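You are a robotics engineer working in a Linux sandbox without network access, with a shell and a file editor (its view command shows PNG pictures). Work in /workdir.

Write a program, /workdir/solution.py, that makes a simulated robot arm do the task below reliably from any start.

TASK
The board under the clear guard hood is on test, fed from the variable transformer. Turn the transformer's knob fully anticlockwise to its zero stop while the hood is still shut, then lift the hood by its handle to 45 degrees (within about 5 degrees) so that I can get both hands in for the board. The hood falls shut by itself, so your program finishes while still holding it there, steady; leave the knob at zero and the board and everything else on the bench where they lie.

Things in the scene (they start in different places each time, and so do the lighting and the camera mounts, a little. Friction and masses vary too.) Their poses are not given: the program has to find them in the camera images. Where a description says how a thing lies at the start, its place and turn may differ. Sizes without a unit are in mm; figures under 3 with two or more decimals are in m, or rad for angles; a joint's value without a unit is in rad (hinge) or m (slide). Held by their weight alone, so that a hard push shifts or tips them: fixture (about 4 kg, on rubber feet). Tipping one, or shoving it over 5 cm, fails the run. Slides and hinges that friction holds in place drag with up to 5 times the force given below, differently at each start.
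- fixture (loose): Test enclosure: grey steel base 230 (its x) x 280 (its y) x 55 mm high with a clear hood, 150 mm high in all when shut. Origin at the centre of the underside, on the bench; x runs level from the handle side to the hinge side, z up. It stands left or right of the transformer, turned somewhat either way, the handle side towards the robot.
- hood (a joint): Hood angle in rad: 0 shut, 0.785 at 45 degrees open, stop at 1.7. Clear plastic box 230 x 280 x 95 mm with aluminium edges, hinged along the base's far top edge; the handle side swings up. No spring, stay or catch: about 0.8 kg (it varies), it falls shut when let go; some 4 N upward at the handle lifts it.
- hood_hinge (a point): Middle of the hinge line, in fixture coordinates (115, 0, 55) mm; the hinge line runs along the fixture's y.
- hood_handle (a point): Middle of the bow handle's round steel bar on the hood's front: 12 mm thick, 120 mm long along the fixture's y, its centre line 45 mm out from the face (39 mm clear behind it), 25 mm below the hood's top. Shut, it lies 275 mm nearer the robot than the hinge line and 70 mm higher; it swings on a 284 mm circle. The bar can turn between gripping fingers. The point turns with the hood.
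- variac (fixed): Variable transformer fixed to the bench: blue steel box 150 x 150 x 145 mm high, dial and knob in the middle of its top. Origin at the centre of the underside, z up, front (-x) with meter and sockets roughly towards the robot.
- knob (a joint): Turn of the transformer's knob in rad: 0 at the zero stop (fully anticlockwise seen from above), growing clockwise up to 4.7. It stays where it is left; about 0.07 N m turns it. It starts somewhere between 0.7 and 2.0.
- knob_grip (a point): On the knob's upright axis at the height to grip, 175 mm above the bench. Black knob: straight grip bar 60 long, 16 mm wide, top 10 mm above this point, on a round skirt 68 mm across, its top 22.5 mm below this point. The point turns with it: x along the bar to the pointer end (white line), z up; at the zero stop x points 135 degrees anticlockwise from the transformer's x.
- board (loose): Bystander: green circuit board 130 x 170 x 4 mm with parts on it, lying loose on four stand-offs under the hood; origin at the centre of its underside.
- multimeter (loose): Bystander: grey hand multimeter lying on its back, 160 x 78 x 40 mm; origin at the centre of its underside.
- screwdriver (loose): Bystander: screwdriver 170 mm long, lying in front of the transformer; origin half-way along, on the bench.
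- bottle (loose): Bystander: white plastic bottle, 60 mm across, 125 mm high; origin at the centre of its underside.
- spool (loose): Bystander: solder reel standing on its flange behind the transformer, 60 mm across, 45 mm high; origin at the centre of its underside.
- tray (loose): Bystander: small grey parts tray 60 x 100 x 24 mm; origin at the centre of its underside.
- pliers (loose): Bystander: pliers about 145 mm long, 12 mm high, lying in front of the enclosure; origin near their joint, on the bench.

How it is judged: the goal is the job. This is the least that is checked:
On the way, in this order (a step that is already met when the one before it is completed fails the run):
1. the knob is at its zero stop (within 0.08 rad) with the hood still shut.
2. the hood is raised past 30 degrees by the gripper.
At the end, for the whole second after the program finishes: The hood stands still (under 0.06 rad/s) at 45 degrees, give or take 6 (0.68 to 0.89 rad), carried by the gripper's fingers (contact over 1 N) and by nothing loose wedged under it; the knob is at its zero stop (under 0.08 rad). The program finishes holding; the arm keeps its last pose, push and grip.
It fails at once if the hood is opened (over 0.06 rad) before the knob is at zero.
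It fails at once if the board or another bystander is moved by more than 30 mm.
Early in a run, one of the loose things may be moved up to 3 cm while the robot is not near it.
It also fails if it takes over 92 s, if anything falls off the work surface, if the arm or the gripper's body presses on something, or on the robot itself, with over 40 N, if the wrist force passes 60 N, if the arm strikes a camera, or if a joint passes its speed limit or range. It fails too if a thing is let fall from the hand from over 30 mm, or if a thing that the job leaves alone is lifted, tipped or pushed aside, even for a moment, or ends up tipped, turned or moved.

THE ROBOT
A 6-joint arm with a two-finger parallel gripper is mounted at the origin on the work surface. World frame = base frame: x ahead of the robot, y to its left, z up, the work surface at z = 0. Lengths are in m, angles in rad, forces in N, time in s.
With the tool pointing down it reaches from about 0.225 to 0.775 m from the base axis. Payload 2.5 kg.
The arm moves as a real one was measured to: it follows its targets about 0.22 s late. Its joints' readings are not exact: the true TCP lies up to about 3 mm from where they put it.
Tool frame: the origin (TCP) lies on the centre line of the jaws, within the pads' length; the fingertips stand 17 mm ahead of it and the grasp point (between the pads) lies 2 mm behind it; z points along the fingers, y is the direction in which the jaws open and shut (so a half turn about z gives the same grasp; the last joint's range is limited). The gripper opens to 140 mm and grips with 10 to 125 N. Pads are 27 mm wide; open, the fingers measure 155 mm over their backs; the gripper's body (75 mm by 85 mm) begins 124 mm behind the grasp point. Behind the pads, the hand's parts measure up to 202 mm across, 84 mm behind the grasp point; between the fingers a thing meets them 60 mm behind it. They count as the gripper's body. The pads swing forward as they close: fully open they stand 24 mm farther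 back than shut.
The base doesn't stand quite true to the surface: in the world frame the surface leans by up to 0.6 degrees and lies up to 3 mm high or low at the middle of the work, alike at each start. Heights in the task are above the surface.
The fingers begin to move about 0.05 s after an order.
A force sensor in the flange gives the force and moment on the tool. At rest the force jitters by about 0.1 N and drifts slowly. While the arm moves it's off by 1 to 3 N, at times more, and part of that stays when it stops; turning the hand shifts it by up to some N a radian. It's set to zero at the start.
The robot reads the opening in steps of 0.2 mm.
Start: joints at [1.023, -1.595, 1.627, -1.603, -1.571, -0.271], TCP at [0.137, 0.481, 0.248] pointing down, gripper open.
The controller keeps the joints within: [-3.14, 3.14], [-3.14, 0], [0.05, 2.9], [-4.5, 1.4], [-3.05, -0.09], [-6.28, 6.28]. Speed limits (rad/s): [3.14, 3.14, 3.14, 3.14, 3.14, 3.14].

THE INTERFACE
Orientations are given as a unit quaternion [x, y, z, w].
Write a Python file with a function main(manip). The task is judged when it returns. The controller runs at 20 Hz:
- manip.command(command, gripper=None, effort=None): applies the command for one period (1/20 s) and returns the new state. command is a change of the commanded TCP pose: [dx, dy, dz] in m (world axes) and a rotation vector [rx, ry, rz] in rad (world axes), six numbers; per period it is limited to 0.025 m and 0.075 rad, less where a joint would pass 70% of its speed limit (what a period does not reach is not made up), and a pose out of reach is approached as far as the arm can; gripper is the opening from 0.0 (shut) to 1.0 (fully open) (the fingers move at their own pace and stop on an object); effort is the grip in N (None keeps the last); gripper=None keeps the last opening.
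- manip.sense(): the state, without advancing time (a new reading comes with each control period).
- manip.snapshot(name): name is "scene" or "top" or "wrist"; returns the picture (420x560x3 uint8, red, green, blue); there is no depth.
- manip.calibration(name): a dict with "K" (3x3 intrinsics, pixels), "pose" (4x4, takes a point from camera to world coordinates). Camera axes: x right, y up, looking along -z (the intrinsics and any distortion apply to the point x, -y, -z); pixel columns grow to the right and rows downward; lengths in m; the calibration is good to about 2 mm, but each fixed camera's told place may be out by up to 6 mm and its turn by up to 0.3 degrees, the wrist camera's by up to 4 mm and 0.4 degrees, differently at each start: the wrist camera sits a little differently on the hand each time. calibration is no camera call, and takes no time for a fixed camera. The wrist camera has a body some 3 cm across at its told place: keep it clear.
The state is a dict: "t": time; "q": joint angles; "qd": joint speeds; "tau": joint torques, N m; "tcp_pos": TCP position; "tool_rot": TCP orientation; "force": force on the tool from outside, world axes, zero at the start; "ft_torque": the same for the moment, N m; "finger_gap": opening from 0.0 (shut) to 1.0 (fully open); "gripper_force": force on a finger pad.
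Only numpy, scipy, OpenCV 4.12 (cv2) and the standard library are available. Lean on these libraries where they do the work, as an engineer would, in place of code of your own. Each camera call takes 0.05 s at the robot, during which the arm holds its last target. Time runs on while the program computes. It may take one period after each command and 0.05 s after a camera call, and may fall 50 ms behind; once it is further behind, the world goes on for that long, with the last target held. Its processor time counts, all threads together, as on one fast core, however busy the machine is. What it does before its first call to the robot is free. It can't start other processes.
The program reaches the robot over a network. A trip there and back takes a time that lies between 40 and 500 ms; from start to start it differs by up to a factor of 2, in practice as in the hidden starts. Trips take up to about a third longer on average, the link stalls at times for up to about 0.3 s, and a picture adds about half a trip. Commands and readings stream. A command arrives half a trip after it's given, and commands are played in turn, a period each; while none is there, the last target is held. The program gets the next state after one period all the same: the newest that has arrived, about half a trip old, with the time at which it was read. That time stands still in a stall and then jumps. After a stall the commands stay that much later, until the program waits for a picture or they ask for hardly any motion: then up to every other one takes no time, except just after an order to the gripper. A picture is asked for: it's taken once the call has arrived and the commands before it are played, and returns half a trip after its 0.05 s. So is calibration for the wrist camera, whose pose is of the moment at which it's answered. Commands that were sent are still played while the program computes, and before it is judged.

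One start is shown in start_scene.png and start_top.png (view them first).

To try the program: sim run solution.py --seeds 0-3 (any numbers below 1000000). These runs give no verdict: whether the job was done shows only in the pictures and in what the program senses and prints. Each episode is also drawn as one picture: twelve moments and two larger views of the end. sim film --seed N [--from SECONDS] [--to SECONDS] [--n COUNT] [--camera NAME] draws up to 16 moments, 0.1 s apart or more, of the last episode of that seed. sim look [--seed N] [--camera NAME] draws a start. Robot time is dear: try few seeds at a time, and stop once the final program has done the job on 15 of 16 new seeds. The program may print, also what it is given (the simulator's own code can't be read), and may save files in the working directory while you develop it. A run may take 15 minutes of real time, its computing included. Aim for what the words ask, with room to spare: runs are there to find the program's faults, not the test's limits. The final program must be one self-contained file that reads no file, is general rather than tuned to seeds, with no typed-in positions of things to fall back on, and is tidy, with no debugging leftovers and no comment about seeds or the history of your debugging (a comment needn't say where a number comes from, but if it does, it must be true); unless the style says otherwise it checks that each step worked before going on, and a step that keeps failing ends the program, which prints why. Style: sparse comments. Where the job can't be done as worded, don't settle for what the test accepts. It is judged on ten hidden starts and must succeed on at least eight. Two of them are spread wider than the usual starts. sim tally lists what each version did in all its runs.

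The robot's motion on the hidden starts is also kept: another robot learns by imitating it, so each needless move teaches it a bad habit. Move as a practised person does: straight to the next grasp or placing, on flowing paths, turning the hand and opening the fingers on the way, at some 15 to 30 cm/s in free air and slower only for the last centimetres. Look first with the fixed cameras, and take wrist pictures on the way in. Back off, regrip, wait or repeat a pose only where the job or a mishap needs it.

View /workdir/start_scene.png

View /workdir/start_top.png

```bash
cd /workdir; ls -la; sim --help; sim run --help; sim look --help; sim film --help; nproc; python3 -c "import numpy,scipy,cv2;print(numpy.__version__,scipy.__version__,cv2.__version__)"
```

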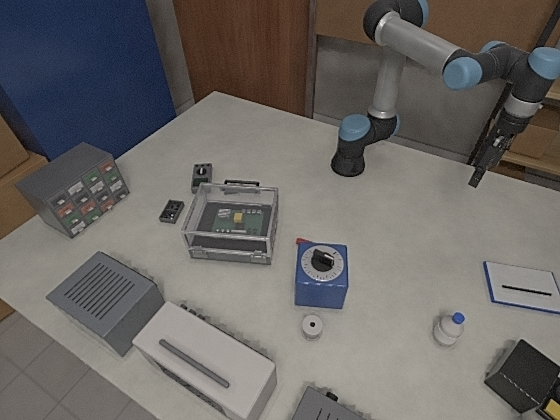

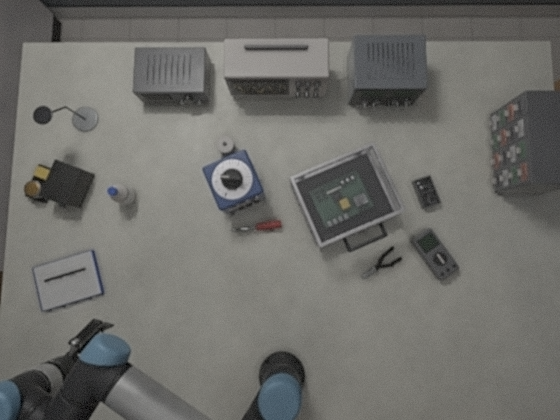

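```text
total 676
drwxr-xr-x  3 agent agent   4096 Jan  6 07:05 .
drwxr-xr-x 23 root  root    4096 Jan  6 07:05 ..
drwxr-xr-x  2 agent agent   4096 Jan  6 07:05 pics
-rw-r--r--  1 agent agent 346753 Jan  1  1970 start_scene.png
-rw-r--r--  1 agent agent 327890 Jan  1  1970 start_top.png
usage: sim [-h] {run,look,film,tally} ...

positional arguments:
  {run,look,film,tally}

options:
  -h, --help            show this help message and exit
usage: sim run [-h] [--seeds SEEDS] [--film] program

positional arguments:
  program

options:
  -h, --help     show this help message and exit
  --seeds SEEDS
  --film
usage: sim look [-h] [--seed SEED] [--camera CAMERA]

options:
  -h, --help       show this help message and exit
  --seed SEED
  --camera CAMERA
usage: sim film [-h] [--seed SEED] [--from START] [--to STOP] [--n N]
                [--camera CAMERA]

options:
  -h, --help       show this help message and exit
  --seed SEED
  --from START
  --to STOP
  --n N
  --camera CAMERA
4
2.3.5 1.16.1 4.12.0
```

```bash
cd /workdir; for s in 0 1 2 3; do sim look --seed $s; done; sim look --seed 0 --camera wrist; ls -la pics; sim tally; pip list 2>/dev/null
```

```text
picture: /workdir/pics/look_1.png
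picture: /workdir/pics/look_2.png
picture: /workdir/pics/look_3.png
picture: /workdir/pics/look_4.png
picture: /workdir/pics/look_5.png
total 1684
drwxr-xr-x 2 agent agent   4096 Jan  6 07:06 .
drwxr-xr-x 3 agent agent   4096 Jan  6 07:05 ..
-rw-r--r-- 1 agent agent 354977 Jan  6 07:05 look_1.png
-rw-r--r-- 1 agent agent 355059 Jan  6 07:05 look_2.png
-rw-r--r-- 1 agent agent 356666 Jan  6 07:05 look_3.png
-rw-r--r-- 1 agent agent 347739 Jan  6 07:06 look_4.png
-rw-r--r-- 1 agent agent 292311 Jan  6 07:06 look_5.png
no runs yet
```

View /workdir/pics/look_1.png

View /workdir/pics/look_2.png

View /workdir/pics/look_5.png

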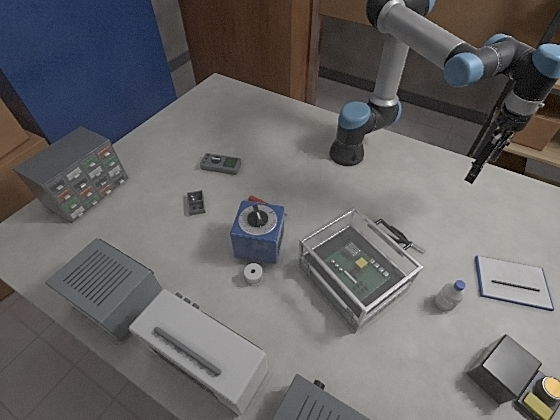

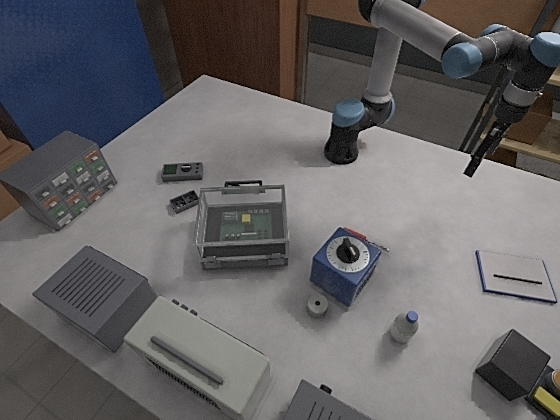

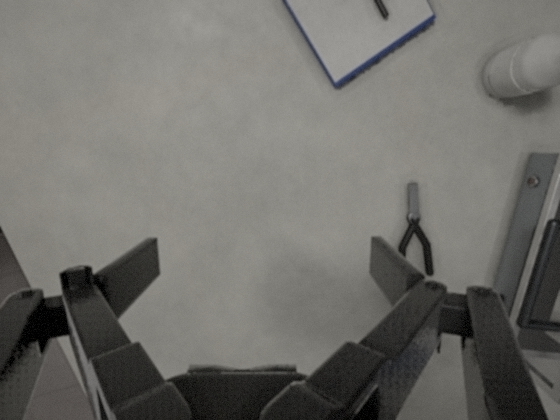

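```bash
cd /workdir; mkdir -p data dev; cat > dev/cap.py <<'E'
import numpy as np, pickle, time, os
def main(manip):
    d={}
    s=manip.sense(); print(s)
    for n in ("top","scene","wrist"):
        d[n]=manip.snapshot(n); d[n+"_cal"]=manip.calibration(n); print(n,manip.sense()["t"],d[n+"_cal"])
    d["state"]=manip.sense()
    d["top2"]=manip.snapshot("top")
    pickle.dump(d,open("data/cap_%d.pkl"%int(time.time()*1000),"wb"))
E
sim run dev/cap.py --seeds 0-0; ls data pics
```

```text
seed 0: ran (1.82 s)
  peaks (forces smoothed over 0.04 s; joint_speed as a share of its limit): {'wrist_N': 0.02, 'joint_speed': 0.0}
  printed:
    {'t': 0.0, 'q': array([ 1.0227  , -1.5945  ,  1.6272  , -1.6035  , -1.5708  , -0.271308]), 'qd': array([-0.00013028, -0.00025856, -0.0009075 ,  0.00034079, -0.00054077,
            0.00043758]), 'tau': array([ 1.67631032e-01, -2.27402950e+01, -2.36926958e+01, -2.63658222e+00,
            4.68056184e-03,  3.21629443e-03]), 'tcp_pos': array([0.13663548, 0.48097729, 0.24819886]), 'tool_rot': array([7.97893361e-01, 6.02798626e-01, 2.38239041e-06, 1.03461772e-06]), 'force': array([0., 0., 0.]), 'ft_torque': array([-4.01364811e-05, -5.64733112e-04,  3.41612933e-04]), 'gripper_force': 0.0, 'finger_gap': 0.9997499999999999}
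    top 0.0917 {'K': array([[378.0395203 ,   0.        , 284.62392708],
           [  0.        , 378.0395203 , 206.7393213 ],
           [  0.        ,   0.        ,   1.        ]]), 'pose': array([[-7.34436100e-03,  9.93033229e-01, -1.17605553e-01,
             3.93237657e-01],
           [-9.99973023e-01, -7.28014949e-03,  9.75570529e-04,
            -3.75103233e-02],
           [ 1.12587944e-04,  1.17609546e-01,  9.93059909e-01,
             1.25531889e+00],
           [ 0.00000000e+00,  0.00000000e+00,  0.00000000e+00,
             1.00000000e+00]])}
    scene 0.225 {'K': array([[333.18831421,   0.        , 281.7375767 ],
           [  0.        , 333.18831421, 214.70930942],
           [  0.        ,   0.        ,   1.        ]]), 'pose': array([[-0.51105635, -0.66914598,  0.53950446,  1.11903442],
           [ 0.85952479, -0.40237348,  0.3151392 ,  0.33208651],
           [ 0.00620816,  0.62477135,  0.78078308,  0.99298592],
           [ 0.        ,  0.        ,  0.        ,  1.        ]])}
    wrist 0.3833 {'K': array([[313.7333789 ,   0.        , 282.60191483],
           [  0.        , 313.7333789 , 211.89582157],
           [  0.        ,   0.        ,   1.        ]]), 'pose': array([[ 9.61787967e-01,  2.67703288e-01,  5.74356786e-02,
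             1.70273820e-01],
           [-2.73795279e-01,  9.40211343e-01,  2.02580294e-01,
             5.45200056e-01],
           [ 2.29734226e-04, -2.10564907e-01,  9.77579852e-01,
             4.55633170e-01],
           [ 0.00000000e+00,  0.00000000e+00,  0.00000000e+00,
             1.00000000e+00]])}
1 run
data:
cap_1799219179039.pkl

pics:
look_1.png
look_2.png
look_3.png
look_4.png
look_5.png
```

```bash
cd /workdir; sed -i 's/; print(s)//; s/; print(n,manip.sense()\["t"\],d\[n+"_cal"\])//' dev/cap.py; mv data/cap_1*.pkl data/s0.pkl; for s in 1 2 3 4 5 6 7 8 9 10 11; do sim run dev/cap.py --seeds $s-$s | head -1; mv data/cap_1*.pkl data/s$s.pkl; done
cat > dev/mont.py <<'E'
import pickle,cv2,numpy as np
D=[pickle.load(open(f"data/s{i}.pkl","rb")) for i in range(12)]
for n in ("top","scene"):
    ims=[d[n][:,:,::-1] for d in D]
    cv2.imwrite(f"pics/m_{n}.png",np.vstack([np.hstack(ims[i*3:i*3+3]) for i in range(4)]))
for d in D: print(d["top_cal"]["K"][0], d["top_cal"]["pose"][:3,3],d["scene_cal"]["pose"][:3,3],d["wrist_cal"]["pose"][:3,3],d["state"]["t"])
E
python3 dev/mont.py
```

View /workdir/pics/m_top.png

```text
seed 1: ran (1.83 s)
seed 2: ran (1.87 s)
seed 3: ran (1.78 s)
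seed 4: ran (1.83 s)
seed 5: ran (1.85 s)
seed 6: ran (1.78 s)
seed 7: ran (1.9 s)
seed 8: ran (1.78 s)
seed 9: ran (1.78 s)
seed 10: ran (1.79 s)
seed 11: ran (1.83 s)
[378.0395203    0.         284.62392708] [ 0.39323766 -0.03751032  1.25531889] [1.11903442 0.33208651 0.99298592] [0.17027382 0.54520006 0.45563317] 0.3833
[378.0395203    0.         284.62392708] [ 0.37561285 -0.02697595  1.27629819] [1.12204477 0.31074246 0.95458892] [0.17027582 0.54519948 0.45562761] 0.3833
[378.0395203    0.         284.62392708] [ 0.38701197 -0.01003037  1.28170288] [1.13842282 0.33826916 0.97887572] [0.17027523 0.5452086  0.45561904] 0.4167
[378.0395203    0.         284.62392708] [ 0.40003642 -0.02683032  1.28265633] [1.13763954 0.32282614 0.98011816] [0.17027388 0.54520255 0.45563023] 0.3583
[378.0395203    0.         284.62392708] [ 0.37664982 -0.04008499  1.27966917] [1.13521282 0.34790965 0.97979035] [0.17027706 0.54519622 0.45562748] 0.3833
[378.0395203    0.         284.62392708] [ 0.38561643 -0.01511669  1.26743783] [1.12544587 0.3199073  0.97887347] [0.17027377 0.54520922 0.45562285] 0.4
[378.0395203    0.         284.62392708] [ 0.41276914 -0.04111896  1.26995298] [1.12073907 0.32630149 0.98552604] [0.17027531 0.54519975 0.45562901] 0.3583
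[378.0395203    0.         284.62392708] [ 0.37249956 -0.03637397  1.2602795 ] [1.11350418 0.31497626 0.95388719] [0.17027833 0.5451943  0.45562564] 0.4417
[378.0395203    0.         284.62392708] [ 0.40758848 -0.01850474  1.27236974] [1.15256291 0.33137487 0.9538135 ] [0.17027485 0.54520857 0.45561989] 0.3583
[378.0395203    0.         284.62392708] [ 0.3859521  -0.02768013  1.28104741] [1.12673393 0.33916419 0.96575911] [0.17027687 0.54520549 0.45561716] 0.3583
[378.0395203    0.         284.62392708] [ 0.41236093 -0.03671227  1.28677214] [1.12228104 0.3370214  0.97712828] [0.170275   0.54520099 0.45562854] 0.3667
[378.0395203    0.         284.62392708] [ 0.38251475 -0.03513782  1.28687713] [1.11385554 0.34853261 0.97801997] [0.17027799 0.54520338 0.45561632] 0.3917
```

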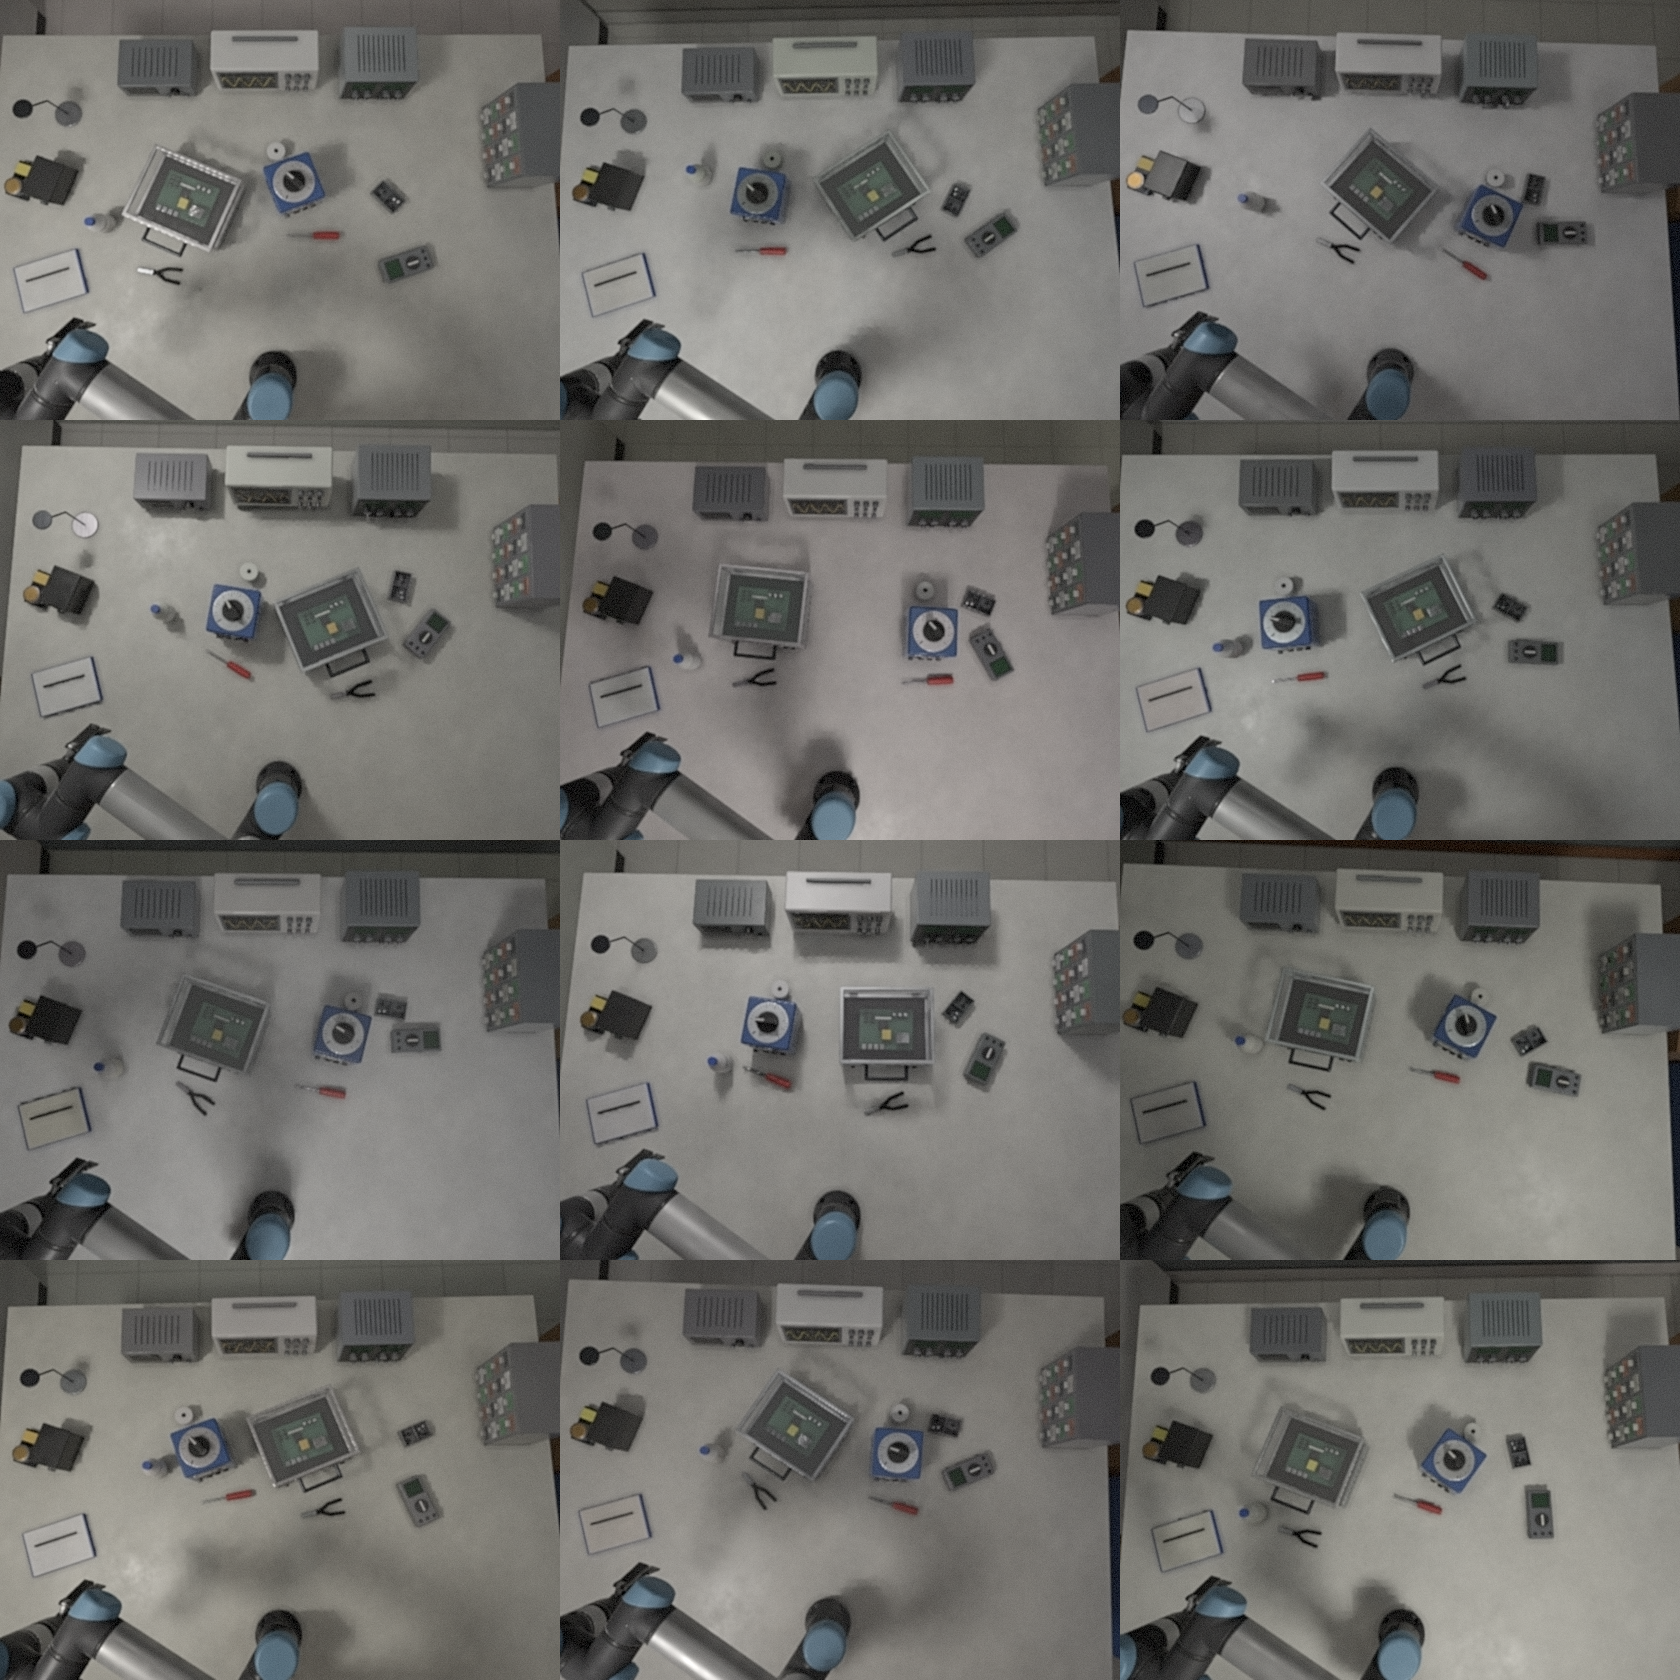

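```bash
cd /workdir; cat > dev/util.py <<'E'
import pickle,cv2,numpy as np
def load(i): return pickle.load(open(f"/workdir/data/s{i}.pkl","rb"))
def proj(cal,P):
    T=cal["pose"];c=(np.asarray(P)-T[:3,3])@T[:3,:3]
    c=c*np.array([1,-1,-1.]);u=c@cal["K"].T
    return u[...,:2]/u[...,2:]
def rect(img,cal,z,x0,x1,y0,y1,res=.001):
    X,Y=np.meshgrid(np.arange(x1,x0,-res),np.arange(y1,y0,-res),indexing="ij")
    uv=proj(cal,np.dstack([X,Y,np.full_like(X,z)])).astype(np.float32)
    return cv2.remap(img,uv[...,0],uv[...,1],cv2.INTER_CUBIC)
E
cat > dev/r.py <<'E'
from util import *
rows=[]
for i in (0,1,6,7):
    d=load(i)
    rows.append(np.hstack([rect(d[n],d[n+"_cal"],.145,.25,.75,-.42,.42) for n in ("top","scene")]))
cv2.imwrite("../pics/r.png",np.vstack(rows)[:,:,::-1])
E
cd dev; python3 r.py
```

View /workdir/pics/r.png

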